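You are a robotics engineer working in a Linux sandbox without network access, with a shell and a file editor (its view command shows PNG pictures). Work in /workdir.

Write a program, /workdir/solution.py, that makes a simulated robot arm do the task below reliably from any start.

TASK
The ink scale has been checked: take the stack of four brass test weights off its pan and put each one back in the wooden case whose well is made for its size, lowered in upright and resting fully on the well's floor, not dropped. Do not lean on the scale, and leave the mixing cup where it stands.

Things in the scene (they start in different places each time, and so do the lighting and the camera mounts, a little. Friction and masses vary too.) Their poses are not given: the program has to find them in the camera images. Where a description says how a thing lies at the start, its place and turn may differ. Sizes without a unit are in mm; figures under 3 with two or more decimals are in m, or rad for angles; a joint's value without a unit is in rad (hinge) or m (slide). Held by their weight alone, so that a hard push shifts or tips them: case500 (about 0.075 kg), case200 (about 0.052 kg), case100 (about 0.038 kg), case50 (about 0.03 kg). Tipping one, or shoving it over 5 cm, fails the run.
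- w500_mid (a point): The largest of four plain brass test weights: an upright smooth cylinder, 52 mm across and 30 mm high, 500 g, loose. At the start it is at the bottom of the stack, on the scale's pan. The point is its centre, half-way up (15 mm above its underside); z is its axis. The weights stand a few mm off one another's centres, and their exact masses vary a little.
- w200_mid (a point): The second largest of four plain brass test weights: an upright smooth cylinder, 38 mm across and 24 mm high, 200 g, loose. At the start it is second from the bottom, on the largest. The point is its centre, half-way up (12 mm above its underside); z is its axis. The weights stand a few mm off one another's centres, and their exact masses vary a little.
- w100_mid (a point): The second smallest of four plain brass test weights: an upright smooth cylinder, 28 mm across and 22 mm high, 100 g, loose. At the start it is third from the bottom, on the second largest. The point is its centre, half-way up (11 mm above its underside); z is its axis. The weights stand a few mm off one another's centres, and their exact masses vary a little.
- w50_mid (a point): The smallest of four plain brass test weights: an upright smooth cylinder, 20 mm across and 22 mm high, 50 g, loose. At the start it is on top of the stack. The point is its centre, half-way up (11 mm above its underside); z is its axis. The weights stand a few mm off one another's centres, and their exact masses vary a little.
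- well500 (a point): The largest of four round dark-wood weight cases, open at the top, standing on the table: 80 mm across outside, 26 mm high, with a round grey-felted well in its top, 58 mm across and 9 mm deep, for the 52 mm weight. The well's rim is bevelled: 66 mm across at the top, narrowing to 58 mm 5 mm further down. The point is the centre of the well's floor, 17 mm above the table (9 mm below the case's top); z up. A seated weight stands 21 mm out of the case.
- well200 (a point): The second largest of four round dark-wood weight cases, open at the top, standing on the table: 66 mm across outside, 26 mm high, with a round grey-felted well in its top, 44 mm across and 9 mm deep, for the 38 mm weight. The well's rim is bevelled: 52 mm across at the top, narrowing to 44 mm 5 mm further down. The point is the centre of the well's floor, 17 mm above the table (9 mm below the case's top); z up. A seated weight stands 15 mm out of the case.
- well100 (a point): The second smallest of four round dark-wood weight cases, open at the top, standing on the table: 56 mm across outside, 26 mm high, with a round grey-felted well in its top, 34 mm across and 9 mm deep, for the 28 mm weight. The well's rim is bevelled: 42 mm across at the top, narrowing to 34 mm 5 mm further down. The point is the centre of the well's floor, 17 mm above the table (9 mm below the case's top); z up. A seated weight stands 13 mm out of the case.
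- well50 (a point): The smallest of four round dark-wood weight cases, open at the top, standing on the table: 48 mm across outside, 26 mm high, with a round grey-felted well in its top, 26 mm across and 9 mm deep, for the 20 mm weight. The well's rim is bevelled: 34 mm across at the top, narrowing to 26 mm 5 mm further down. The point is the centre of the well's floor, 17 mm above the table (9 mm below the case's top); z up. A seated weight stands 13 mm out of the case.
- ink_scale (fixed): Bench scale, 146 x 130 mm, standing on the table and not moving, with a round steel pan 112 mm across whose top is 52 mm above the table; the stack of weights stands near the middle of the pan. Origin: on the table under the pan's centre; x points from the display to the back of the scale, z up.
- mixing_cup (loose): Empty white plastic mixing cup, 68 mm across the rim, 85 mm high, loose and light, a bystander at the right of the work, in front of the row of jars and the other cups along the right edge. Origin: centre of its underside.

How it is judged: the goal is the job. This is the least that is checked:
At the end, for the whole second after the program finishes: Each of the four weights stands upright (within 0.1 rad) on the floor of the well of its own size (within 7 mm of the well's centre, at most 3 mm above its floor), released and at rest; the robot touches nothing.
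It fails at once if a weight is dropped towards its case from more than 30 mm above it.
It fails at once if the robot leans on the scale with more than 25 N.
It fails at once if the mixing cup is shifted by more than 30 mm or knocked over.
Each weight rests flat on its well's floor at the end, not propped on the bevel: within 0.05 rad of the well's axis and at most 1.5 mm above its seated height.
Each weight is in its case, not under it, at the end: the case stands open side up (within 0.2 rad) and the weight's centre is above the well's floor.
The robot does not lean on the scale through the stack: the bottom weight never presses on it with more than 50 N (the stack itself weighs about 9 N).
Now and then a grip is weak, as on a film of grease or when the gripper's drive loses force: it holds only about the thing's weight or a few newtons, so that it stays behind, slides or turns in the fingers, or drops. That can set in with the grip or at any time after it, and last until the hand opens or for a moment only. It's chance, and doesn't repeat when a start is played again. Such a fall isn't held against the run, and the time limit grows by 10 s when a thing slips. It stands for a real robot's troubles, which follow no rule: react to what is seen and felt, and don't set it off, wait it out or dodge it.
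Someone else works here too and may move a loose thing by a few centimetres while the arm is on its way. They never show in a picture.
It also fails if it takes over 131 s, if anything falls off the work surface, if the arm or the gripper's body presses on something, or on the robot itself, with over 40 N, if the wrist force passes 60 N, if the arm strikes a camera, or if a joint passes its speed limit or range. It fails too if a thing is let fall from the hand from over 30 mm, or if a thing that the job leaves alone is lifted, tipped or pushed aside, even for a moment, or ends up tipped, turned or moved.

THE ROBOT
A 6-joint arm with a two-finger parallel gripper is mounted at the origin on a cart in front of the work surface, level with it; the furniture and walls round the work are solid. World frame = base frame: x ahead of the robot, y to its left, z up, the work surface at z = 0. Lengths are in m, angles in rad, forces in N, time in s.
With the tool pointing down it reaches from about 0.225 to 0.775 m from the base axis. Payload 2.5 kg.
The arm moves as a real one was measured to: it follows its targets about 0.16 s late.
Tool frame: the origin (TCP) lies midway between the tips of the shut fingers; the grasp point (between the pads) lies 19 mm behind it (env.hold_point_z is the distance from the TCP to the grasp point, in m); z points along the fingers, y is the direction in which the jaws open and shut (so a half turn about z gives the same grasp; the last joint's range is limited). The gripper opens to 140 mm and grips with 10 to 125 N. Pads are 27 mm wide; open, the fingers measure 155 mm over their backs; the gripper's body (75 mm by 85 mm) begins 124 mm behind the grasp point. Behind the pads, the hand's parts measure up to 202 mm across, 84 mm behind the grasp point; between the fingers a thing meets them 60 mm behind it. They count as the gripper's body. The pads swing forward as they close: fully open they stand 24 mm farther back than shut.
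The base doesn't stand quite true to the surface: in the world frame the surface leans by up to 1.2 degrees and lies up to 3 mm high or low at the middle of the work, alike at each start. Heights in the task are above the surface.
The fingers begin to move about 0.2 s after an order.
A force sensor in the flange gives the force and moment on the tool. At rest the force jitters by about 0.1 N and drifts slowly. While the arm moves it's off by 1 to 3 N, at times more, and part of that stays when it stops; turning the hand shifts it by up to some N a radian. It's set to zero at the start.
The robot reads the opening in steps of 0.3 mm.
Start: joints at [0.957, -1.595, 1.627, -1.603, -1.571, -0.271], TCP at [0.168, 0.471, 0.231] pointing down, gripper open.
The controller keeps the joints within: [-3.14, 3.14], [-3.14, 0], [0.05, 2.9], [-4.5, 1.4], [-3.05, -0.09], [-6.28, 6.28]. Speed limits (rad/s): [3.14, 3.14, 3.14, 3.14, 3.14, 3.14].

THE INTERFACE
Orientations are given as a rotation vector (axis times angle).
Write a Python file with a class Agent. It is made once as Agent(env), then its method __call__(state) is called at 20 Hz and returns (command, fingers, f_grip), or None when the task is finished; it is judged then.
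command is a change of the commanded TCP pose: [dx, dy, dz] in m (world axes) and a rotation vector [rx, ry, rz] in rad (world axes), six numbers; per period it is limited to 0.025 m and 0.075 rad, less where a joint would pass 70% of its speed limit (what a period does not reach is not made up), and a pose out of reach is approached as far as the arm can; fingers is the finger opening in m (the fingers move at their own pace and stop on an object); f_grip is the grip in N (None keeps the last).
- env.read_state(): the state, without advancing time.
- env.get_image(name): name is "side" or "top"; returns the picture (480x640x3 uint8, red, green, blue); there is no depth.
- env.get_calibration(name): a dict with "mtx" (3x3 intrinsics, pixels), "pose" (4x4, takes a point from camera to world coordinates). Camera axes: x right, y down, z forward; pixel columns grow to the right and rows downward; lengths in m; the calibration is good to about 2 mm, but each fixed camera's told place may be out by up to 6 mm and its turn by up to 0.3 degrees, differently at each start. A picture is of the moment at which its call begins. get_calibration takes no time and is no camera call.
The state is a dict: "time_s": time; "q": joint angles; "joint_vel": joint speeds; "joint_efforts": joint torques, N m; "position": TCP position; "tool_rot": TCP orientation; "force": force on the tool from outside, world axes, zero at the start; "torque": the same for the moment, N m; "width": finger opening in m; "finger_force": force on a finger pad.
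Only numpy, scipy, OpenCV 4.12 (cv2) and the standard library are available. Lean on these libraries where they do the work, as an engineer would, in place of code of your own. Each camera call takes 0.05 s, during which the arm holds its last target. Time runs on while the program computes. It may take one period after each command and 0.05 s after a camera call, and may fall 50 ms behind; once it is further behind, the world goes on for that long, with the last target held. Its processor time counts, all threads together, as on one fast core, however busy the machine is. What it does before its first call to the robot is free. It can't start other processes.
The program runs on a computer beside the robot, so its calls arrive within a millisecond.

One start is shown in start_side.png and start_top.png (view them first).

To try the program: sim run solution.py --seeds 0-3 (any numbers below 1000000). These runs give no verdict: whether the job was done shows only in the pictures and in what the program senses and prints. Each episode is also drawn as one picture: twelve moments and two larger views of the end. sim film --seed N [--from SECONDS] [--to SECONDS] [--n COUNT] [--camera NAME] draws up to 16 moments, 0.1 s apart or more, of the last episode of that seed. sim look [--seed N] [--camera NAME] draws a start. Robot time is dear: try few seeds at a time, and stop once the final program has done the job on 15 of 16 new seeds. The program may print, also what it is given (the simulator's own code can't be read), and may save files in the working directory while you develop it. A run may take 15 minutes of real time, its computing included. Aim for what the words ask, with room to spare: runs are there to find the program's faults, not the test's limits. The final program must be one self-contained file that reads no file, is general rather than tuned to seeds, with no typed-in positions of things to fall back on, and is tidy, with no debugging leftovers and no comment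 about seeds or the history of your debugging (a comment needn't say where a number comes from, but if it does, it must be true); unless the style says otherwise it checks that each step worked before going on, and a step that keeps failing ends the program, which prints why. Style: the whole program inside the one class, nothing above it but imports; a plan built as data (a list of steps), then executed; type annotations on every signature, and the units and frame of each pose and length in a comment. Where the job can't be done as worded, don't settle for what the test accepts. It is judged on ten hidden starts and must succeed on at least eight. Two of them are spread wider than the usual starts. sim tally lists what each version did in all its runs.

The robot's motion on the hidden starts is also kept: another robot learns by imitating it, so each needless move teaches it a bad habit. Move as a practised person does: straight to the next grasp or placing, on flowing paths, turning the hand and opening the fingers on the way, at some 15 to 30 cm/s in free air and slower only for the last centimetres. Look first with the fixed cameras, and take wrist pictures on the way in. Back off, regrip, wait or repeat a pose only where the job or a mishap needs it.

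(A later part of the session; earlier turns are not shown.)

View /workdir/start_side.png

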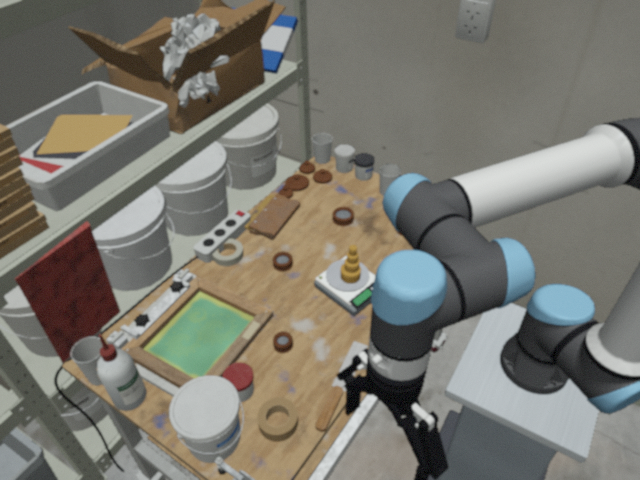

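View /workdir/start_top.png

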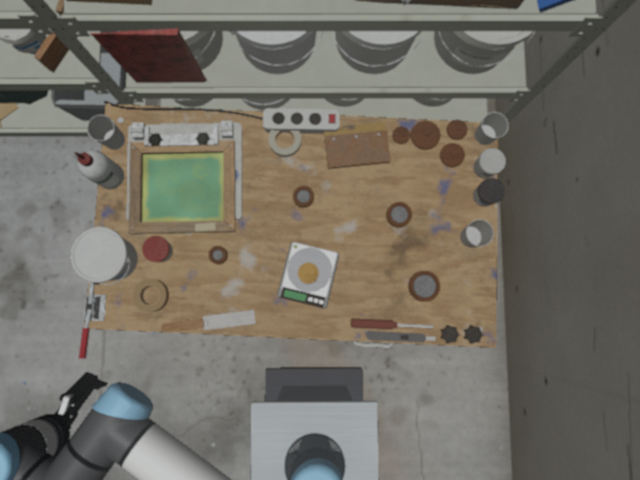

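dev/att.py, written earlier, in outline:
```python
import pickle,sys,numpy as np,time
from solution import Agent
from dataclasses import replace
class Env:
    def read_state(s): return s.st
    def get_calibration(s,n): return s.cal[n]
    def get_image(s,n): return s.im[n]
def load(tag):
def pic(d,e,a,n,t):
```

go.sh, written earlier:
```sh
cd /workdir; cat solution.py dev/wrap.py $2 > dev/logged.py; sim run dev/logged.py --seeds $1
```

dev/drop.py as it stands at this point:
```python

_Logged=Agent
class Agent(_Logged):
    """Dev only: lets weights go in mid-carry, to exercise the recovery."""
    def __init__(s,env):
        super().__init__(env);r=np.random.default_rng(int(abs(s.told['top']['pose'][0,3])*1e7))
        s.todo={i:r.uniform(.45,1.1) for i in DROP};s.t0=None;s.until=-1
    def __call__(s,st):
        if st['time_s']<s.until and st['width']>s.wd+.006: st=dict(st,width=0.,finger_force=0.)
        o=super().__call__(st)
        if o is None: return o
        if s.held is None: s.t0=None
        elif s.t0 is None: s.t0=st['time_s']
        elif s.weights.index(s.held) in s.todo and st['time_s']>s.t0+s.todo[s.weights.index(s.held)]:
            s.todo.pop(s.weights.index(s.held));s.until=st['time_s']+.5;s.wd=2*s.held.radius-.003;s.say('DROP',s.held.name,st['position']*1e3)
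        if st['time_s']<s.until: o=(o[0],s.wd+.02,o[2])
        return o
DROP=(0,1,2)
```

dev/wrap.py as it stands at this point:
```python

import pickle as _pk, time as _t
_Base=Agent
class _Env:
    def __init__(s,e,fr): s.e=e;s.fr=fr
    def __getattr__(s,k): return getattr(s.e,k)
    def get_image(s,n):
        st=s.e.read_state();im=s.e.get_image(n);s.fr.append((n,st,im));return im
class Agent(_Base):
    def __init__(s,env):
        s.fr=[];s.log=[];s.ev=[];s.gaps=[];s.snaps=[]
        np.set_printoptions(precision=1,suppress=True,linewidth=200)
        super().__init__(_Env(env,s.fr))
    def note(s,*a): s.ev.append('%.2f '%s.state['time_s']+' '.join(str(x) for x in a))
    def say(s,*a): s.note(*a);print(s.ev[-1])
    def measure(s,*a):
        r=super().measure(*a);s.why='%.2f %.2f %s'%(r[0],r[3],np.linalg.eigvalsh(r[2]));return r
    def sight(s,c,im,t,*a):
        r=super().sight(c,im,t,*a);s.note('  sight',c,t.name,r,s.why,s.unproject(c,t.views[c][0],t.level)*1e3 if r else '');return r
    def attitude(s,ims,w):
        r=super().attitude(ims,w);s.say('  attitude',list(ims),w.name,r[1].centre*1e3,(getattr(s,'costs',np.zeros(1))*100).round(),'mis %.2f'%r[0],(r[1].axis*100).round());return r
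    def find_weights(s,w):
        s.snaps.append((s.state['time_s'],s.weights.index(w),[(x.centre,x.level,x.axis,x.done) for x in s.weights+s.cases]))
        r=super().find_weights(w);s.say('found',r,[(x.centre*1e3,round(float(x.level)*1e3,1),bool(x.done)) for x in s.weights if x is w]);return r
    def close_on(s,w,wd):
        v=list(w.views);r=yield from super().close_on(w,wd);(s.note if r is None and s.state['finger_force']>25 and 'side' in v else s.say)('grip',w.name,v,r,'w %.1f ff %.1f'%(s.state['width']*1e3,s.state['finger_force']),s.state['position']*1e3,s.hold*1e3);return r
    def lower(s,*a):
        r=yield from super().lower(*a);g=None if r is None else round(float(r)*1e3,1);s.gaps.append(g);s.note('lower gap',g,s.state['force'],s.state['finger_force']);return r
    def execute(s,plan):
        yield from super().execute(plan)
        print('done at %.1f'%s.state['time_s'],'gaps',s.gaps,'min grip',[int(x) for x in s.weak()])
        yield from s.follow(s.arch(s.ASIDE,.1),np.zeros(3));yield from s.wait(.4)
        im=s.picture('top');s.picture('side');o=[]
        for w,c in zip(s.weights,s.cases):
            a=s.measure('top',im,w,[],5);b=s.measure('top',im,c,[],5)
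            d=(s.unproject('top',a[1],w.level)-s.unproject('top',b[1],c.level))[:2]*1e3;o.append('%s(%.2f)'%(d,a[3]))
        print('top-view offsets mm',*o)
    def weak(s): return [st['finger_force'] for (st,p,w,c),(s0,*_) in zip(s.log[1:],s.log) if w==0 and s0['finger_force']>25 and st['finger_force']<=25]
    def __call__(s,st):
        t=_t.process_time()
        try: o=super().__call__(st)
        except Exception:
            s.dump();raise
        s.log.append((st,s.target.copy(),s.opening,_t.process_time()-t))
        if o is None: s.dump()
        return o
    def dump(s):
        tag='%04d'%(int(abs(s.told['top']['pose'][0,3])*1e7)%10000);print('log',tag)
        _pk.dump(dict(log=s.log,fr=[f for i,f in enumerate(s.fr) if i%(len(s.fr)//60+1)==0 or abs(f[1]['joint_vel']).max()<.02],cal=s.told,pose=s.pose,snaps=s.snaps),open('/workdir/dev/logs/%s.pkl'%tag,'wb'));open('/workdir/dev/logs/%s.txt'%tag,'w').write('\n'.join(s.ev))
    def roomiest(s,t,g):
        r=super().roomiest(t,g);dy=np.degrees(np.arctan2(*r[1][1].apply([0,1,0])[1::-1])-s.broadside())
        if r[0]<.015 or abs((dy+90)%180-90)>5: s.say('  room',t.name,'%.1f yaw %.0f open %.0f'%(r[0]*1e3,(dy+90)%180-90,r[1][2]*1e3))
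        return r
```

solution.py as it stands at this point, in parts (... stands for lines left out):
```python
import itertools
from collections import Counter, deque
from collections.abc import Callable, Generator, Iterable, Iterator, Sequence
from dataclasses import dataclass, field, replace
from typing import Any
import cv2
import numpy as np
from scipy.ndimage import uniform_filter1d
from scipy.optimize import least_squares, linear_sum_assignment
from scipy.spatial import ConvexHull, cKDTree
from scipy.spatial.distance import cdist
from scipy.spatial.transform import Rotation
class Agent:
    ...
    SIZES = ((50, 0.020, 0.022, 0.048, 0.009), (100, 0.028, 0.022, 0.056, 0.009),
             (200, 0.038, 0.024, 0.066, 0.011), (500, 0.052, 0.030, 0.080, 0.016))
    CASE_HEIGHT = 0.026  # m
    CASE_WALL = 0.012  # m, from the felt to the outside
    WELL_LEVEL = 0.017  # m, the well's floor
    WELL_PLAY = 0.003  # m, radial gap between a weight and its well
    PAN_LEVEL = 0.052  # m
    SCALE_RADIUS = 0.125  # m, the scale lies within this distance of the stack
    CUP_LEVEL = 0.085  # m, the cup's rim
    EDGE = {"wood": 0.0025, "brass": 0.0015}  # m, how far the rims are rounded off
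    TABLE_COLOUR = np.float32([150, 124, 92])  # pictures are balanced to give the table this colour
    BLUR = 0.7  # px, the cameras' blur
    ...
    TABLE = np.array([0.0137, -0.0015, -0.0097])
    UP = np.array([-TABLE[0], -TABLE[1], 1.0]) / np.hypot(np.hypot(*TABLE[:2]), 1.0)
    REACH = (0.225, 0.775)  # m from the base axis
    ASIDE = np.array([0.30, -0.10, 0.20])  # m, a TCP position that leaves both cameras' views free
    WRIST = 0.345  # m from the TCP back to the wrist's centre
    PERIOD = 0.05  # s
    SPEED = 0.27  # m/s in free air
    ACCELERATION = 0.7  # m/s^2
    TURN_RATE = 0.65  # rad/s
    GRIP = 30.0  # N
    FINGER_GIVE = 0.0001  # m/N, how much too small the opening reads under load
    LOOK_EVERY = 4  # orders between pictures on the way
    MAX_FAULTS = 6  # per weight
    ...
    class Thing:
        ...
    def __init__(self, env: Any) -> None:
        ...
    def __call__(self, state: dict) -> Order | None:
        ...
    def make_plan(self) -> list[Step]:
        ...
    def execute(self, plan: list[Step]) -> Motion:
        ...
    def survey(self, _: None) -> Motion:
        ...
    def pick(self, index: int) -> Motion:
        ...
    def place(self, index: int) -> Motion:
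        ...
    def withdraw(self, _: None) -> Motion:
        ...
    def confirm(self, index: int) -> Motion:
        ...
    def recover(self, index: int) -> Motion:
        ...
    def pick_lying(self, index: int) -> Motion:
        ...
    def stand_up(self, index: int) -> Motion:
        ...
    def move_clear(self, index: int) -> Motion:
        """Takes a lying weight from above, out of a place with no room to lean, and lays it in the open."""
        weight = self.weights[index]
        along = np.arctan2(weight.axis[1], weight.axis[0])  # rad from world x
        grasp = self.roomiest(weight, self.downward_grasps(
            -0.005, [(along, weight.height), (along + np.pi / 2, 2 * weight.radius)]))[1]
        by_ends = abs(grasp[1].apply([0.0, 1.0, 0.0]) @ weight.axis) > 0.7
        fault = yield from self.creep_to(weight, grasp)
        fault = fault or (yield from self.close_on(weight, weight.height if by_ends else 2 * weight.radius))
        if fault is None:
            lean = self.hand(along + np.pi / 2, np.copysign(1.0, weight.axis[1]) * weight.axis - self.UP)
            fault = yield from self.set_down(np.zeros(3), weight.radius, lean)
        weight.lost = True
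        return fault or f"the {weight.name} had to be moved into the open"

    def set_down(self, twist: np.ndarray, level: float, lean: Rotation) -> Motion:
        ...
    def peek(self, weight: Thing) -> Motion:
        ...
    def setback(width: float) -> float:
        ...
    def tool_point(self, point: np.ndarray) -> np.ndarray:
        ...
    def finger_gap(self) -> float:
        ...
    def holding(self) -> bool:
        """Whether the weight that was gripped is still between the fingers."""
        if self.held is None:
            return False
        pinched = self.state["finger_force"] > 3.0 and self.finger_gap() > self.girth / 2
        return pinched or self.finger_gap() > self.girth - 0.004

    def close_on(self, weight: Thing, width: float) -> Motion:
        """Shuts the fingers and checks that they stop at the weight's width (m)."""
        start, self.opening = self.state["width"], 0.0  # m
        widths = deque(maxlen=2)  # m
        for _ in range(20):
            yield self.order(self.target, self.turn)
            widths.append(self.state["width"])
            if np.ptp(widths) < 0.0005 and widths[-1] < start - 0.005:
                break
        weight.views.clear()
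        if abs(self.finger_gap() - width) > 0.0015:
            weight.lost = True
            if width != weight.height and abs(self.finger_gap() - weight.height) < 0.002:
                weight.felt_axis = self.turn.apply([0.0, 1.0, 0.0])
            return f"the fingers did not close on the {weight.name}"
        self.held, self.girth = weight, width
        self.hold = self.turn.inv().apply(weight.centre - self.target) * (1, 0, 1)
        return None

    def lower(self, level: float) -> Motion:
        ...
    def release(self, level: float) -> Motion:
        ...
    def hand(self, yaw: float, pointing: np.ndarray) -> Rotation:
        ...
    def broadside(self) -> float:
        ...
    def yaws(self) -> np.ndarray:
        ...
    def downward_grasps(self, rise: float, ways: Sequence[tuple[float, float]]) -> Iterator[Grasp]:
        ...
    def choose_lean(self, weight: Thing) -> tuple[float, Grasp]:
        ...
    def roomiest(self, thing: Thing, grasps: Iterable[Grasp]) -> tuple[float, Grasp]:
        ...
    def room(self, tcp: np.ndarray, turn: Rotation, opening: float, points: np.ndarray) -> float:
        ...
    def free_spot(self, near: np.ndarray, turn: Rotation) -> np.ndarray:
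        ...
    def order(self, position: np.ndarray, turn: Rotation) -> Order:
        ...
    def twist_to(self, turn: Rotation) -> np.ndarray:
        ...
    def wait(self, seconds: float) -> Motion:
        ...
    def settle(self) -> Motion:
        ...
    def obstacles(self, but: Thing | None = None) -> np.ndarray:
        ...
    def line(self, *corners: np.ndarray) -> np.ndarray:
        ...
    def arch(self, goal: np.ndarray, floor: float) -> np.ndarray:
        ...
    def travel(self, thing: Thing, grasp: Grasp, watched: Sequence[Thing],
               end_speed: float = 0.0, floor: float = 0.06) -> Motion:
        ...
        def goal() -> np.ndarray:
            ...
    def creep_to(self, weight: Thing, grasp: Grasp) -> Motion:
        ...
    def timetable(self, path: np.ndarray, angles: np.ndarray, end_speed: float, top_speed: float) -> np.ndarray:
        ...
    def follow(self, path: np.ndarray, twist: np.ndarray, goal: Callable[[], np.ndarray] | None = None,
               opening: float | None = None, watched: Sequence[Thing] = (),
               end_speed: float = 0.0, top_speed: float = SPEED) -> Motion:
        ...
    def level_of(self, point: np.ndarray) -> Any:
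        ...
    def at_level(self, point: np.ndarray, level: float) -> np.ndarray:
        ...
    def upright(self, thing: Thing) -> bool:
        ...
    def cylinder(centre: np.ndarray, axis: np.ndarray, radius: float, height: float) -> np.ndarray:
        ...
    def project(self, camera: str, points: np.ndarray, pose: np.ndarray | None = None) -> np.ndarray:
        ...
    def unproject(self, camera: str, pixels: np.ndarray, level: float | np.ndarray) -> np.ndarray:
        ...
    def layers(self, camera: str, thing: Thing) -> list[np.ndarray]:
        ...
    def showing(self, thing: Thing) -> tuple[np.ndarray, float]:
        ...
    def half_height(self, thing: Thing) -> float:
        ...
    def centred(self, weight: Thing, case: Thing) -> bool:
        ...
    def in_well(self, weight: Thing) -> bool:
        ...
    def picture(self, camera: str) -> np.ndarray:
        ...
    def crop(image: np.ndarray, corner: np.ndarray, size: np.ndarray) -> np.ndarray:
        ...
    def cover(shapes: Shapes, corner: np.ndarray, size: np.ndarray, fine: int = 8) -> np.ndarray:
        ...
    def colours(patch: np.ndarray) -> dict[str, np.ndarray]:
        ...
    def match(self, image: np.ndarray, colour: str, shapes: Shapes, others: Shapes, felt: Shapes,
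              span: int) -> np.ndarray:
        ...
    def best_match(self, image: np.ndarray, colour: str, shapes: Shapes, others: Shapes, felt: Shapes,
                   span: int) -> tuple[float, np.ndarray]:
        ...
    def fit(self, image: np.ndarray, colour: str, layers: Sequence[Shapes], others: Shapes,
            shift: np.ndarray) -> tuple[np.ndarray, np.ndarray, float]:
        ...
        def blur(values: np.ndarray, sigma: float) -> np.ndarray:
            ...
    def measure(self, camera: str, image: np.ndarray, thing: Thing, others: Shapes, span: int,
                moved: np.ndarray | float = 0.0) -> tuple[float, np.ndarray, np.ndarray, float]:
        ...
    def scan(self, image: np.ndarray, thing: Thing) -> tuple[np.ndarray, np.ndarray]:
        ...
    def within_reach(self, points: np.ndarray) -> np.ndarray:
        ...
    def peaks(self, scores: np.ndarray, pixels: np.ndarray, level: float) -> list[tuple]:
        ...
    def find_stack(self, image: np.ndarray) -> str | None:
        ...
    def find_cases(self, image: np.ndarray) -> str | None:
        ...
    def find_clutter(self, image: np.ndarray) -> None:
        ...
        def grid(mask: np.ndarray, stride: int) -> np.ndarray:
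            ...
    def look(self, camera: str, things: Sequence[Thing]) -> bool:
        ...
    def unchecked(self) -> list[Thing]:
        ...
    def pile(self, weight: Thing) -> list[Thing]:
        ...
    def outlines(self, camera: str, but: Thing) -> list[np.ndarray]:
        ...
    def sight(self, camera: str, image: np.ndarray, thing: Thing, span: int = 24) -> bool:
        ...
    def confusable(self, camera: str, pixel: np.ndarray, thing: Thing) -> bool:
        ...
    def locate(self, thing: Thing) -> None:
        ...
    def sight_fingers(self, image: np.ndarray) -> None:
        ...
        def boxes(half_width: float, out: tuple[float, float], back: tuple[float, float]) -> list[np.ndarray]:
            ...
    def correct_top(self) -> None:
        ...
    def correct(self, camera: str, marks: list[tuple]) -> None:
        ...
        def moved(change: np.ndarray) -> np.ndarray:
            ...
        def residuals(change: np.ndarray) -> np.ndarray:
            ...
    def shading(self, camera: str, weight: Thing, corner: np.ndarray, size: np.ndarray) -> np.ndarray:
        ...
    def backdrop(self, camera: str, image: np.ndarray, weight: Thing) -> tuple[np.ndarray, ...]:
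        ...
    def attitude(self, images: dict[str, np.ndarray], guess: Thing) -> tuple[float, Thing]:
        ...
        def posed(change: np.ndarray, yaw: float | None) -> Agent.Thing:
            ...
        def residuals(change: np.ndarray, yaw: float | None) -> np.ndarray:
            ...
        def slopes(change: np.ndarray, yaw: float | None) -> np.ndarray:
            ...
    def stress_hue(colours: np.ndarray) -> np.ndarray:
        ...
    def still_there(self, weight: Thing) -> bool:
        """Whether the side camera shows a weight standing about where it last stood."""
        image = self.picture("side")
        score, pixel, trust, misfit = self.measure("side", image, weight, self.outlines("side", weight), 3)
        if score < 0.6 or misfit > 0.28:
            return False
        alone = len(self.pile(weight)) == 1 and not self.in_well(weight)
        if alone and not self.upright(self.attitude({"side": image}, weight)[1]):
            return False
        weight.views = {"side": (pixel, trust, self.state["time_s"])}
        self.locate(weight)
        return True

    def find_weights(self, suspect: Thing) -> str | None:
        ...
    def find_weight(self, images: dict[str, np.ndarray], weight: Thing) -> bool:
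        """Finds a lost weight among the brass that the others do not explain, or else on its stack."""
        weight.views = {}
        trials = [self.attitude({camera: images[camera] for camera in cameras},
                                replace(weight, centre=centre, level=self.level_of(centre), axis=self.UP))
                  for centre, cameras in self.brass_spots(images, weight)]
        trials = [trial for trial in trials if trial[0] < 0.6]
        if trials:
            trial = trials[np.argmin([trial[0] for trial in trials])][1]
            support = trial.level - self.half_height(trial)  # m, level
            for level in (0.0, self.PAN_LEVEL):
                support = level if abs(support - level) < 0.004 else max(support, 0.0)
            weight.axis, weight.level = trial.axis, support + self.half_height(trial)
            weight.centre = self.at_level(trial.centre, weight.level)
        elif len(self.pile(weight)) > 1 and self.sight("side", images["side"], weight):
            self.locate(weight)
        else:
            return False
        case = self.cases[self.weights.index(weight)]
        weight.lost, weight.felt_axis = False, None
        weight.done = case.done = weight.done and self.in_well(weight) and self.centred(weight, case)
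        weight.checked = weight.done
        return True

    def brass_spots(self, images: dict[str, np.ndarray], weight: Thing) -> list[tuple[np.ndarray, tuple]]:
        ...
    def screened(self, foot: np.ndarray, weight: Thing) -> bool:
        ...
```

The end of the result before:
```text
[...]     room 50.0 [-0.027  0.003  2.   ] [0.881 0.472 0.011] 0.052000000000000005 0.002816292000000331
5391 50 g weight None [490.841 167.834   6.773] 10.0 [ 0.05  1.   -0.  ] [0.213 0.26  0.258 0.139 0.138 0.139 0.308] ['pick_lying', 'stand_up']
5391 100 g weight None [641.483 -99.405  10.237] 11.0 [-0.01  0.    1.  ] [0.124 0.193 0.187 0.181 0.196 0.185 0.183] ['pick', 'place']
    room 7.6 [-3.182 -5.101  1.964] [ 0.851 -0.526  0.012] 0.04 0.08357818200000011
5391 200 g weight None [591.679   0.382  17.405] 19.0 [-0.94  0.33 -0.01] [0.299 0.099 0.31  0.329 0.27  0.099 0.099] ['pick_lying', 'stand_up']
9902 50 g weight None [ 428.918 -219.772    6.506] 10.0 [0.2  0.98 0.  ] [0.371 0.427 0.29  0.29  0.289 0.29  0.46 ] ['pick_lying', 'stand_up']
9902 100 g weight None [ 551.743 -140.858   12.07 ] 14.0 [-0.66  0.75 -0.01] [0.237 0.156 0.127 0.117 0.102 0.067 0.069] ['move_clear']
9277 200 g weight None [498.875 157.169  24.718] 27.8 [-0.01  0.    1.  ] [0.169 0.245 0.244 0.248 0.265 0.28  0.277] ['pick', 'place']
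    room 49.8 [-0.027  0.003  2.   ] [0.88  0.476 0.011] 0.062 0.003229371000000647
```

```bash
cd /workdir; sed -i '/self.costs = /d; s/if trial\[0\] < 0.6\]/if trial[0] < 0.7]/' solution.py
python3 - <<'E'
s=open('dev/drop.py').read()
s=s.replace("r.uniform(.45,1.1) for i in DROP}","r.uniform(.1,.3) for i in range(4)};s.late=r.permutation(4)[:2];s.z=r.uniform(.034,.06)").replace("and st['time_s']>s.t0+s.todo[s.weights.index(s.held)]:","and (st['position'][2]<s.z and st['time_s']>s.t0+.8 if s.weights.index(s.held) in s.late else st['time_s']>s.t0+s.todo[s.weights.index(s.held)]):")
open('dev/drop2.py','w').write(s)
E
bash dev/go.sh 16-18 dev/drop2.py
```

```text
seed 16: ran (47.37 s, 1.12 s of it while the program computed)
  peaks (forces smoothed over 0.04 s; joint_speed as a share of its limit): {'wrist_N': 4.37, 'joint_speed': 0.46}; upsets: ['case500 was moved 20 mm at 1.4 s']
  printed:
    3.58 DROP 50 g weight [455.7  43.7 147.2]
    At 3.8 s the 50 g weight slipped from the fingers.
    6.38 grip 50 g weight ['side'] the fingers did not close on the 50 g weight w 0.0 ff 0.0 [447.3  56.2 137.5] [0. 0. 0.]
    At 6.4 s the fingers did not close on the 50 g weight.
    8.78   attitude ['top'] 500 g weight [459.2  39.7  63.5] [0.] mis 0.10 [ -1.   0. 100.]
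    8.78   attitude ['top', 'side'] 50 g weight [618.3 -99.8  11.4] [0.] mis 0.25 [-92.  39.  -1.]
    8.78 found None [(array([618.3, -99.8,   8.9]), 10.0, False)]
    8.78   room 50 g weight 0.9 yaw 40 open 32
    8.78   room 50 g weight 1.2 yaw -50 open 34
    15.07 grip 50 g weight [] the fingers did not close on the 50 g weight w 20.8 ff 30.9 [ 616.2 -105.5    4. ] [0. 0. 0.]
    At 15.1 s the fingers did not close on the 50 g weight.
    18.32   attitude ['top', 'side'] 50 g weight [617.8 -99.7  10.8] [0.] mis 0.25 [-92.  40.  -1.]
    18.32 found None [(array([617.8, -99.7,   8.9]), 10.0, False)]
    18.32   room 50 g weight 0.8 yaw 40 open 32
    18.32   room 50 g weight 1.6 yaw -50 open 34
    24.48 grip 50 g weight [] the fingers did not close on the 50 g weight w 20.8 ff 30.8 [ 615.7 -105.3    4.1] [0. 0. 0.]
    At 24.5 s the fingers did not close on the 50 g weight.
    27.73   attitude ['top', 'side'] 50 g weight [617.3 -99.5  10.8] [0.] mis 0.24 [-91.  42.  -1.]
    27.73 found None [(array([617.3, -99.5,   8.9]), 10.0, False)]
    27.73   room 50 g weight 0.9 yaw 39 open 32
    27.73   room 50 g weight 2.0 yaw -51 open 34
    33.83 grip 50 g weight [] the fingers did not close on the 50 g weight w 20.5 ff 30.7 [ 615.  -105.1    3.9] [0. 0. 0.]
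    At 33.8 s the fingers did not close on the 50 g weight.
    37.08   attitude ['top', 'side'] 50 g weight [616.4 -99.7  11. ] [0.] mis 0.25 [-92.  38.  -1.]
    37.08 found None [(array([616.4, -99.7,   8.9]), 10.0, False)]
    37.08   room 50 g weight 0.9 yaw 41 open 44
    37.08   room 50 g weight 3.3 yaw -49 open 34
    43.22 grip 50 g weight [] the fingers did not close on the 50 g weight w 20.8 ff 30.9 [ 614.4 -105.4    4. ] [0. 0. 0.]
    Giving up: the fingers did not close on the 50 g weight.
    done at 43.2 gaps [] min grip []
    top-view offsets mm [82.5 68.5](1.00) [-66.9 303.7](0.21) [-160.4  102. ](0.28) [ -29.  -199.9](0.07)
    log 6051
seed 17: ran (38.96 s, 0.16 s of it while the program computed)
  peaks (forces smoothed over 0.04 s; joint_speed as a share of its limit): {'wrist_N': 8.47, 'joint_speed': 0.45}
  printed:
    5.17 DROP 50 g weight [600.1 -40.6  48.5]
    At 5.7 s the 50 g weight was not felt to rest on its well's floor.
    12.12 DROP 100 g weight [469.9 -42.3 118.1]
    At 12.4 s the 100 g weight slipped from the fingers.
    21.48 DROP 200 g weight [445.6 203.2  50. ]
    At 22.0 s the 200 g weight was not felt to rest on its well's floor.
    28.73 DROP 500 g weight [470.3 -38.9  63. ]
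    At 29.0 s the 500 g weight slipped from the fingers.
    30.12   attitude ['side'] 500 g weight [470.5 -37.4  63.8] [0.] mis 0.07 [ -1.   0. 100.]
    All four weights are seated in their cases.
    done at 35.3 gaps [None, 0.3, 0.2, None, 0.5, 0.6] min grip []
    top-view offsets mm [ 0.5 -0.1](0.07) [-0.1  0.2](0.07) [0.4 0.3](0.07) [ 0.1 -0.6](0.08)
    log 5147
seed 18: ran (58.58 s, 0.43 s of it while the program computed)
  peaks (forces smoothed over 0.04 s; joint_speed as a share of its limit): {'wrist_N': 10.04, 'joint_speed': 0.47}; upsets: ['case500 was moved 35 mm at 38.5 s']
  printed:
    3.57 DROP 50 g weight [470.   38.4 143.1]
    At 3.9 s the 50 g weight slipped from the fingers.
    6.67   attitude ['top', 'side'] 50 g weight [ 482.  -126.2    7.6] [0.] mis 0.24 [12. 99.  0.]
    6.67 found None [(array([ 482. , -126.2,    7.1]), 10.0, False)]
    6.67   room 50 g weight 8.8 yaw -37 open 32
    6.67   room 50 g weight 8.8 yaw -37 open 32
    12.70 grip 50 g weight [] None w 17.0 ff 31.7 [ 482.1 -126.2    8. ] [-0.7  0.   0.7]
    22.20   attitude ['side'] 50 g weight [ 505.2 -104.2    8.4] [0.] mis 0.21 [ -1.   0. 100.]
    30.40 DROP 100 g weight [466.9 275.   38.4]
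    At 30.9 s the 100 g weight was not felt to rest on its well's floor.
    39.85 DROP 200 g weight [ 661.2 -216.6   37.8]
    At 40.4 s the 200 g weight was not felt to rest on its well's floor.
    47.45 DROP 500 g weight [470.9  40.1  65.9]
    At 47.8 s the 500 g weight slipped from the fingers.
    48.90   attitude ['side'] 500 g weight [475.9  41.5  63.8] [0.] mis 0.07 [ -1.   0. 100.]
    All four weights are seated in their cases.
    done at 54.3 gaps [-1.5, 0.4, None, 0.5, None, 0.6, 0.8] min grip []
    top-view offsets mm [ 0.2 -0.3](0.07) [-0.1  0.6](0.07) [-0.2 -0.7](0.07) [-0.5 -0.3](0.08)
    log 9923
seed 16 drawn, picture: /workdir/pics/film_32_16.png
seed 17 drawn, picture: /workdir/pics/film_32_17.png
seed 18 drawn, picture: /workdir/pics/film_32_18.png
3 run
```

```bash
cd /workdir; cat > dev/att3.py <<'E'
from att import *
for tag,t,i,xy in(('6051',4.9,0,None),('5147',13.4,1,None),('9923',5.0,0,None),('5147',30.1,3,None),('9923',48.9,3,None)):
    d,e,a=load(tag)
    g=[l for l in open('dev/logs/%s.txt'%tag) if 'grip '+a.weights[i].name in l][0];P=np.array(g.split('[')[2].split(']')[0].split(),float)/1e3
    for k,w in enumerate(a.weights): w.centre=a.at_level(P,w.level);w.lost=k<i
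    f=min((f for f in d['fr'] if f[0]=='side' and abs(f[1]['joint_vel']).max()<.02),key=lambda f:abs(f[1]['time_s']-t));e.st=f[1];e.im['side']=f[2];im=a.picture('side');w=a.weights[i]
    r=a.measure('side',im,w,a.outlines('side',w),3);print(tag,f[1]['time_s'],r[0],r[1]-a.project('side',w.centre),r[3],np.linalg.eigvalsh(r[2]))
E
python3 dev/att3.py
```

```text
6051 4.8833 0.6418969035148621 [0.13  4.526] 0.28444457054138184 [5.955 9.135]
5147 13.025 0.8424234390258789 [ 1.126 -2.797] 0.11810728907585144 [27.679 33.744]
9923 4.8667 0.5762110352516174 [0.569 5.064] 0.19303742051124573 [ 8.982 14.253]
5147 30.125 0.6142631769180298 [-0.095  0.422] 0.08590550720691681 [44.57  45.383]
9923 48.9 0.67095947265625 [-1.806 -0.243] 0.10347199440002441 [43.108 44.26 ]
```

```bash
cd /workdir; python3 - <<'E'
s=open('solution.py').read()
def rep(a,b):
    global s
    assert s.count(a)==1,(s.count(a),a); s=s.replace(a,b)
rep('''        if score < 0.6 or misfit > 0.28:
''','''        stray = np.linalg.norm(pixel - self.project("side", weight.centre))  # px
        if score < 0.5 or misfit > 0.28 or stray > 3.5 or np.linalg.eigvalsh(trust)[0] < 12:
''')
rep('''    def close_on(self, weight: Thing, width: float) -> Motion:
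        """Shuts the fingers and checks that they stop at the weight's width (m)."""''','''    def close_on(self, weight: Thing, width: float, slack: float = 0.0015) -> Motion:
        """Shuts the fingers and checks that they stop at the weight's width, to within a slack (m)."""''')
rep("abs(self.finger_gap() - width) > 0.0015","abs(self.finger_gap() - width) > slack")
rep("width != weight.height and abs(self.finger_gap() - weight.height) < 0.002","abs(self.finger_gap() - weight.height) < 0.0025")
rep('''        fault = fault or (yield from self.close_on(weight, weight.height if by_ends else 2 * weight.radius))''','''        fault = fault or (yield from self.close_on(weight, weight.height if by_ends else 2 * weight.radius, 0.004))''')
open('solution.py','w').write(s)
E
sed -i 's/def close_on(s,w,wd):/def close_on(s,w,*wd):/; s/super().close_on(w,wd);/super().close_on(w,*wd);/' dev/wrap.py
awk 'length>120{print FILENAME": "FNR": "length}' solution.py; wc -l solution.py; cat solution.py | sed -n 1,330p
```

```bash
cd /workdir; bash dev/go.sh 20-25
```

```text
solution.py: 715: 121
solution.py: 835: 122
solution.py: 913: 121
solution.py: 1049: 127
1112 solution.py
import itertools
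from collections import Counter, deque
from collections.abc import Callable, Generator, Iterable, Iterator, Sequence
from dataclasses import dataclass, field, replace
from typing import Any

import cv2
import numpy as np
from scipy.ndimage import uniform_filter1d
from scipy.optimize import least_squares, linear_sum_assignment
from scipy.spatial import ConvexHull, cKDTree
from scipy.spatial.distance import cdist
from scipy.spatial.transform import Rotation


class Agent:
    """Takes four stacked brass weights off a scale and seats each in its own case.

    The top camera finds things. The side camera is corrected against the
    fingertips while the arm moves, and guides the hand. Touch ends each placing.

    Units are m, rad, N and s. Positions and directions are in the world (robot
    base) frame unless a comment names another. A "level" is a height above the
    table. Picture coordinates are (column, row) in px.
    """

    Order = tuple[np.ndarray, float, float]  # pose change (m, rad; world), opening (m), grip (N)
    Motion = Generator[Order, None, Any]
    Step = tuple[Callable[..., Motion], int | None]  # action, index of its weight
    Grasp = tuple[np.ndarray, Rotation, float]  # TCP from a thing's centre (m, world), tool to world, opening (m)
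    Shapes = Sequence[np.ndarray]  # sets of points (px), each standing for its convex hull

    # Top of the stack first: grams; diameter, height, case diameter, depth of grip (m).
    SIZES = ((50, 0.020, 0.022, 0.048, 0.009), (100, 0.028, 0.022, 0.056, 0.009),
             (200, 0.038, 0.024, 0.066, 0.011), (500, 0.052, 0.030, 0.080, 0.016))
    CASE_HEIGHT = 0.026  # m
    CASE_WALL = 0.012  # m, from the felt to the outside
    WELL_LEVEL = 0.017  # m, the well's floor
    WELL_PLAY = 0.003  # m, radial gap between a weight and its well
    PAN_LEVEL = 0.052  # m
    SCALE_RADIUS = 0.125  # m, the scale lies within this distance of the stack
    CUP_LEVEL = 0.085  # m, the cup's rim
    EDGE = {"wood": 0.0025, "brass": 0.0015}  # m, how far the rims are rounded off
    TABLE_COLOUR = np.float32([150, 124, 92])  # pictures are balanced to give the table this colour
    BLUR = 0.7  # px, the cameras' blur

    # The robot's mounting, measured by touching the table: its surface is z = a x + b y + c (m).
    TABLE = np.array([0.0137, -0.0015, -0.0097])
    UP = np.array([-TABLE[0], -TABLE[1], 1.0]) / np.hypot(np.hypot(*TABLE[:2]), 1.0)
    REACH = (0.225, 0.775)  # m from the base axis
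    ASIDE = np.array([0.30, -0.10, 0.20])  # m, a TCP position that leaves both cameras' views free
    WRIST = 0.345  # m from the TCP back to the wrist's centre

    PERIOD = 0.05  # s
    SPEED = 0.27  # m/s in free air
    ACCELERATION = 0.7  # m/s^2
    TURN_RATE = 0.65  # rad/s
    GRIP = 30.0  # N
    FINGER_GIVE = 0.0001  # m/N, how much too small the opening reads under load
    LOOK_EVERY = 4  # orders between pictures on the way
    MAX_FAULTS = 6  # per weight

    @dataclass(eq=False)
    class Thing:
        """A weight or a case: a cylinder, and its latest sighting in each camera."""

        name: str
        colour: str
        radius: float  # m
        height: float  # m
        level: float  # m, its centre above the table
        axis: np.ndarray  # unit vector, world
        centre: np.ndarray  # m, world
        done: bool = False  # a weight that is seated, or a case that is filled
        checked: bool = False  # a weight that has also been seen in its well
        lost: bool = False  # a weight whose pose is out of date
        felt_axis: np.ndarray | None = None  # world, if the fingers have just met a weight's flat ends
        views: dict = field(default_factory=dict)  # camera: (centre px, trust 1/px^2, time s)

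    def __init__(self, env: Any) -> None:
        self.env = env
        self.state = env.read_state()
        self.told = {name: env.get_calibration(name) for name in ("top", "side")}
        self.pose = {name: told["pose"].copy() for name, told in self.told.items()}  # camera to world, m
        self.marks: list[tuple] = []  # fingertip sightings: (m world, px, trust 1/px^2)
        self.pairs: dict[str, tuple] = {}  # cases seen by both cameras: (side view, top view)
        self.stack_spot = np.zeros(2)  # m, world x and y of the stack as first seen
        self.tall = np.zeros((0, 0), np.uint8)  # mask in the top picture: the scale, the cups and the like
        self.clutter = np.zeros((0, 2))  # px in the top picture, on and round those
        self.bare = np.zeros((0, 2))  # px in the top picture, on bare table

        self.weights, self.cases = [], []
        top = self.PAN_LEVEL + sum(size[2] for size in self.SIZES)  # m, level of the stack's top
        for grams, diameter, height, outer, _ in self.SIZES:
            self.weights.append(self.Thing(f"{grams} g weight", "brass", diameter / 2, height,
                                           top - height / 2, self.UP, np.zeros(3)))
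            self.cases.append(self.Thing(f"{grams} g case", "wood", outer / 2, self.CASE_HEIGHT,
                                         self.CASE_HEIGHT / 2, self.UP, np.zeros(3)))
            top -= height

        self.target = self.state["position"].copy()  # m, commanded TCP position
        self.turn = Rotation.from_rotvec(self.state["tool_rot"])  # commanded, tool to world
        self.opening = self.state["width"]  # m, commanded
        self.held: Agent.Thing | None = None  # keeps the pose it was taken from until it is let go
        self.hold = np.zeros(3)  # m, the held weight's centre in the tool frame
        self.girth = 0.0  # m, the held weight's size between the fingers
        self.program = self.execute([(self.survey, None), *self.make_plan()])

    def __call__(self, state: dict) -> Order | None:
        self.state = state
        return next(self.program, None)

    # ------------------------------------------------------------------ plan

    def make_plan(self) -> list[Step]:
        """What remains of the job, as a list of steps."""
        plan = []
        for index, weight in enumerate(self.weights):
            if weight.done:
                continue
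            if not self.upright(weight):
                if self.choose_lean(weight)[0] < 0.004:
                    return [*plan, (self.move_clear, index)]
                plan += [(self.pick_lying, index), (self.stand_up, index)]
            plan += [(self.pick, index), (self.place, index)]
        return [*plan, (self.withdraw, None), *[(self.confirm, index) for index in range(len(self.weights))]]

    def execute(self, plan: list[Step]) -> Motion:
        """Runs the steps. Each returns None if it worked, or else what went wrong.

        After a fault the weight is found again and the rest is planned anew.
        """
        steps, faults = deque(plan), Counter()
        while steps:
            action, index = steps.popleft()
            fault = yield from action(index)
            if fault is not None:
                faults[index] += 1
                if index is None or faults[index] >= self.MAX_FAULTS:
                    print(f"Giving up: {fault}.")
                    return
                print(f"At {self.state['time_s']:.1f} s {fault}.")
                steps = deque([(self.recover, index)])
            elif action == self.recover:
                steps = deque(self.make_plan())
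        print("All four weights are seated in their cases.")

    # ----------------------------------------------------------------- steps

    def survey(self, _: None) -> Motion:
        """Finds the stack, the cases and the obstacles in the top picture."""
        image = self.picture("top")
        fault = self.find_stack(image) or self.find_cases(image)
        if fault is None:
            self.find_clutter(image)
        yield self.order(self.target, self.turn)
        return fault

    def pick(self, index: int) -> Motion:
        """Goes to an upright weight and grips its upper part."""
        weight = self.weights[index]
        width = 2 * weight.radius  # m
        rise = weight.height / 2 - self.SIZES[index][4] - self.setback(width)  # m, TCP over the centre
        room, grasp = self.roomiest(weight, self.downward_grasps(rise, [(yaw, width) for yaw in self.yaws()]))
        if room < 0.008:
            fault = yield from self.creep_to(weight, grasp)
        else:
            watched = [weight, *[case for case in self.cases if not case.done], *self.unchecked()]
            fault = yield from self.travel(weight, grasp, watched)
        return fault or (yield from self.close_on(weight, width))

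    def place(self, index: int) -> Motion:
        """Carries the held weight to its case, lowers it until it rests and lets go."""
        weight, case = self.weights[index], self.cases[index]
        seat = self.WELL_LEVEL + weight.height / 2  # m, level of the seated weight's centre
        for _ in range(3):
            turns = [self.hand(yaw, -self.UP) for yaw in self.yaws()]
            offset, turn, _ = self.roomiest(case, [((seat - case.level) * self.UP - turn.apply(self.hold), turn,
                                                    self.girth + 0.012) for turn in turns])[1]
            fault = yield from self.travel(case, (offset + 0.012 * self.UP, turn, 0.0), [case], end_speed=0.02)
            if fault is not None:
                return fault
            gap = yield from self.lower(seat)
            seated = gap is not None and gap < 0.0025
            if seated or not self.holding():
                break
            # Either the case is not where it was, or the weight has slid or turned in the fingers.
            case.views, case.done = {}, True  # the weight hides the felt
            self.look("side", [case])
            case.done = False
            if case.views and np.linalg.norm((self.tool_point(self.hold) - case.centre)[:2]) < self.WELL_PLAY:
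                break
        yield from self.release(seat)
        weight.done = case.done = seated
        return None if seated else f"the {weight.name} was not felt to rest on its well's floor"

    def withdraw(self, _: None) -> Motion:
        """Lifts the hand clear and looks at the result."""
        if self.level_of(self.target) < 0.1:
            yield from self.follow(self.line(self.target + 0.08 * self.UP), np.zeros(3))
            yield from self.wait(0.15)
        for camera in ("side", "top"):
            if self.unchecked():
                self.look(camera, self.unchecked())
        return None

    def confirm(self, index: int) -> Motion:
        """Checks that a weight was seen in the middle of its case after it was let go."""
        weight = self.weights[index]
        yield from ()
        return None if weight.checked else f"the {weight.name} was not seen in its well"

    def recover(self, index: int) -> Motion:
        """After a fault: frees the hand and finds the weight again, from close by if it has stayed put."""
        weight = self.weights[index]
        if self.holding():  # stopped by a knock: put it down on whatever is below
            yield from self.lower(weight.height / 2)
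            yield from self.release(self.level_of(self.tool_point(self.hold)))
        self.held, self.hold, self.opening = None, np.zeros(3), 2 * weight.radius + 0.024
        yield from self.settle()
        near = np.linalg.norm((self.target - weight.centre)[:2]) < 0.06
        if near and self.upright(weight) and not (weight.done or weight.lost) and (yield from self.peek(weight)):
            return None
        yield from self.follow(self.arch(self.ASIDE, 0.1), self.twist_to(self.hand(self.broadside(), -self.UP)))
        yield from self.settle()
        return self.find_weights(weight)

    def pick_lying(self, index: int) -> Motion:
        """Grips a weight that lies on its side, with the hand leaning 45 degrees along it."""
        weight = self.weights[index]
        fault = yield from self.creep_to(weight, self.choose_lean(weight)[1])
        return fault or (yield from self.close_on(weight, 2 * weight.radius))

    def stand_up(self, index: int) -> Motion:
        """Gives the leaning hand a half turn about its own axis and stands the weight on bare table."""
        weight = self.weights[index]
        twist = self.turn.apply([0.0, 0.0, -np.copysign(np.pi, self.state["q"][5])])
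        fault = yield from self.set_down(twist, weight.height / 2, Rotation.from_rotvec(twist) * self.turn)
        if fault is None:
            self.opening = 2 * weight.radius + 0.024
            weight.lost = not (yield from self.peek(weight))
        return fault or (f"the {weight.name} was not seen to stand" if weight.lost else None)

    def move_clear(self, index: int) -> Motion:
        """Takes a lying weight from above, out of a place with no room to lean, and lays it in the open."""
        weight = self.weights[index]
        along = np.arctan2(weight.axis[1], weight.axis[0])  # rad from world x
        grasp = self.roomiest(weight, self.downward_grasps(
            -0.005, [(along, weight.height), (along + np.pi / 2, 2 * weight.radius)]))[1]
        by_ends = abs(grasp[1].apply([0.0, 1.0, 0.0]) @ weight.axis) > 0.7
        fault = yield from self.creep_to(weight, grasp)
        fault = fault or (yield from self.close_on(weight, weight.height if by_ends else 2 * weight.radius, 0.004))
        if fault is None:
            lean = self.hand(along + np.pi / 2, np.copysign(1.0, weight.axis[1]) * weight.axis - self.UP)
            fault = yield from self.set_down(np.zeros(3), weight.radius, lean)
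        weight.lost = True
        return fault or f"the {weight.name} had to be moved into the open"

    def set_down(self, twist: np.ndarray, level: float, lean: Rotation) -> Motion:
        """Turns the held weight by a twist (rad, world) and leaves it on bare table, its centre at a level (m).

        The spot has room for a hand that is turned to lean (tool to world).
        """
        weight = self.held
        turn = Rotation.from_rotvec(twist) * self.turn
        goal = self.free_spot(weight.centre, lean) + (level + 0.008) * self.UP - turn.apply(self.hold)  # m, TCP
        fault = yield from self.follow(self.arch(goal, 0.07), twist, end_speed=0.02)
        if fault is not None:
            return fault
        gap = yield from self.lower(level)
        yield from self.release(level)
        weight.lost = gap is None or gap > 0.004
        return f"the {weight.name} was not felt to rest on the table" if weight.lost else None

    def peek(self, weight: Thing) -> Motion:
        """Raises the open hand clear of a weight. Returns whether it is seen standing where it last stood."""
        clear = weight.level + weight.height / 2 + 0.025  # m, level of the TCP
        turn = self.hand(self.broadside(), -self.UP)
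        if np.linalg.norm(self.twist_to(turn)) > 0.6:
            yield from self.follow(self.line(self.at_level(self.target, clear)), np.zeros(3))
            yield from self.follow(self.line(self.target + 0.02 * self.UP), self.twist_to(turn))
        elif self.level_of(self.target) < clear - 0.008:
            yield from self.follow(self.line(self.at_level(self.target, clear)), np.zeros(3))
        yield from self.settle()
        return self.still_there(weight)

    # ------------------------------------------------------------------ hand

    @staticmethod
    def setback(width: float) -> float:
        """How far (m) the fingertips stand behind the TCP at an opening (m)."""
        return 0.1 * (0.9988 - np.sqrt(1.0 - (width / 0.2 - 0.049) ** 2))

    def tool_point(self, point: np.ndarray) -> np.ndarray:
        """Takes points (m) from the tool frame to the world, as the arm stands now."""
        return self.state["position"] + Rotation.from_rotvec(self.state["tool_rot"]).apply(point)

    def finger_gap(self) -> float:
        """The distance (m) between the fingertips."""
        return self.state["width"] + self.FINGER_GIVE * self.state["finger_force"]

    def holding(self) -> bool:
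        """Whether the weight that was gripped is still between the fingers."""
        if self.held is None:
            return False
        pinched = self.state["finger_force"] > 3.0 and self.finger_gap() > self.girth / 2
        return pinched or self.finger_gap() > self.girth - 0.004

    def close_on(self, weight: Thing, width: float, slack: float = 0.0015) -> Motion:
        """Shuts the fingers and checks that they stop at the weight's width, to within a slack (m)."""
        start, self.opening = self.state["width"], 0.0  # m
        widths = deque(maxlen=2)  # m
        for _ in range(20):
            yield self.order(self.target, self.turn)
            widths.append(self.state["width"])
            if np.ptp(widths) < 0.0005 and widths[-1] < start - 0.005:
                break
        weight.views.clear()
        if abs(self.finger_gap() - width) > slack:
            weight.lost = True
            if abs(self.finger_gap() - weight.height) < 0.0025:
                weight.felt_axis = self.turn.apply([0.0, 1.0, 0.0])
            return f"the fingers did not close on the {weight.name}"
        self.held, self.girth = weight, width
        self.hold = self.turn.inv().apply(weight.centre - self.target) * (1, 0, 1)
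        return None

    def lower(self, level: float) -> Motion:
        """Lowers the held weight until it is borne, which is expected with its centre at a level (m).
```

```text
seed 20: ran (27.56 s, 0.06 s of it while the program computed)
  peaks (forces smoothed over 0.04 s; joint_speed as a share of its limit): {'wrist_N': 7.2, 'joint_speed': 0.45}; upsets: ['case500 was moved 26 mm at 1.5 s']
  printed:
    All four weights are seated in their cases.
    done at 23.5 gaps [0.1, 0.4, 0.4, 0.5] min grip []
    top-view offsets mm [-0.1 -1.2](0.09) [-0.2 -1. ](0.08) [0.  1.1](0.08) [-1.6 -0.4](0.09)
    log 4893
seed 21: ran (29.32 s, 0.12 s of it while the program computed)
  peaks (forces smoothed over 0.04 s; joint_speed as a share of its limit): {'wrist_N': 7.91, 'joint_speed': 0.45}
  printed:
    At 19.4 s the 500 g weight slipped from the fingers.
    20.55   attitude ['side'] 500 g weight [447.4  69.9  63.3] [0.] mis 0.08 [ -1.   0. 100.]
    All four weights are seated in their cases.
    done at 25.5 gaps [0.1, 0.2, 0.3, 0.6] min grip []
    top-view offsets mm [0.2 0.4](0.09) [ 0.4 -1.1](0.09) [ 0.5 -1.5](0.08) [ 0.3 -0.6](0.07)
    log 9329
seed 22: ran (28.77 s, 0.17 s of it while the program computed)
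  peaks (forces smoothed over 0.04 s; joint_speed as a share of its limit): {'wrist_N': 7.66, 'joint_speed': 0.47}
  printed:
    All four weights are seated in their cases.
    done at 24.6 gaps [0.2, 0.2, 0.4, 0.5] min grip []
    top-view offsets mm [0.2 0. ](0.08) [-1.2 -0.1](0.06) [ 0.2 -0.8](0.07) [-0.2  1.1](0.07)
    log 5052
seed 23: ran (27.72 s, 0.12 s of it while the program computed)
  peaks (forces smoothed over 0.04 s; joint_speed as a share of its limit): {'wrist_N': 8.3, 'joint_speed': 0.47}; upsets: ['case500 was moved 27 mm at 3.9 s']
  printed:
    All four weights are seated in their cases.
    done at 23.7 gaps [0.2, 0.2, 0.3, 0.6] min grip []
    top-view offsets mm [-0.6  1. ](0.08) [-0.3  1. ](0.08) [0.8 0.4](0.08) [-0.3  0. ](0.10)
    log 4662
seed 24: ran (28.25 s, 0.05 s of it while the program computed)
  peaks (forces smoothed over 0.04 s; joint_speed as a share of its limit): {'wrist_N': 7.7, 'joint_speed': 0.46}; upsets: ['case500 was moved 35 mm at 4.4 s']
  printed:
    All four weights are seated in their cases.
    done at 24.4 gaps [0.2, 0.4, 0.4, 0.6] min grip []
    top-view offsets mm [ 0.1 -1.5](0.09) [ 1.1 -1.3](0.09) [0.2 0.8](0.09) [-0.3 -0.5](0.11)
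    log 9419
seed 25: ran (27.3 s)
  peaks (forces smoothed over 0.04 s; joint_speed as a share of its limit): {'wrist_N': 7.1, 'joint_speed': 0.45}
  printed:
    All four weights are seated in their cases.
    done at 23.9 gaps [0.2, 0.3, 0.3, 0.4] min grip []
    top-view offsets mm [0.5 0. ](0.08) [ 0.6 -0.1](0.08) [0.7 0.2](0.08) [ 0.3 -0.2](0.08)
    log 8971
seed 20 drawn, picture: /workdir/pics/film_38_20.png
seed 21 drawn, picture: /workdir/pics/film_38_21.png
seed 22 drawn, picture: /workdir/pics/film_38_22.png
seed 23 drawn, picture: /workdir/pics/film_38_23.png
seed 24 drawn, picture: /workdir/pics/film_38_24.png
seed 25 drawn, picture: /workdir/pics/film_38_25.png
6 run
```

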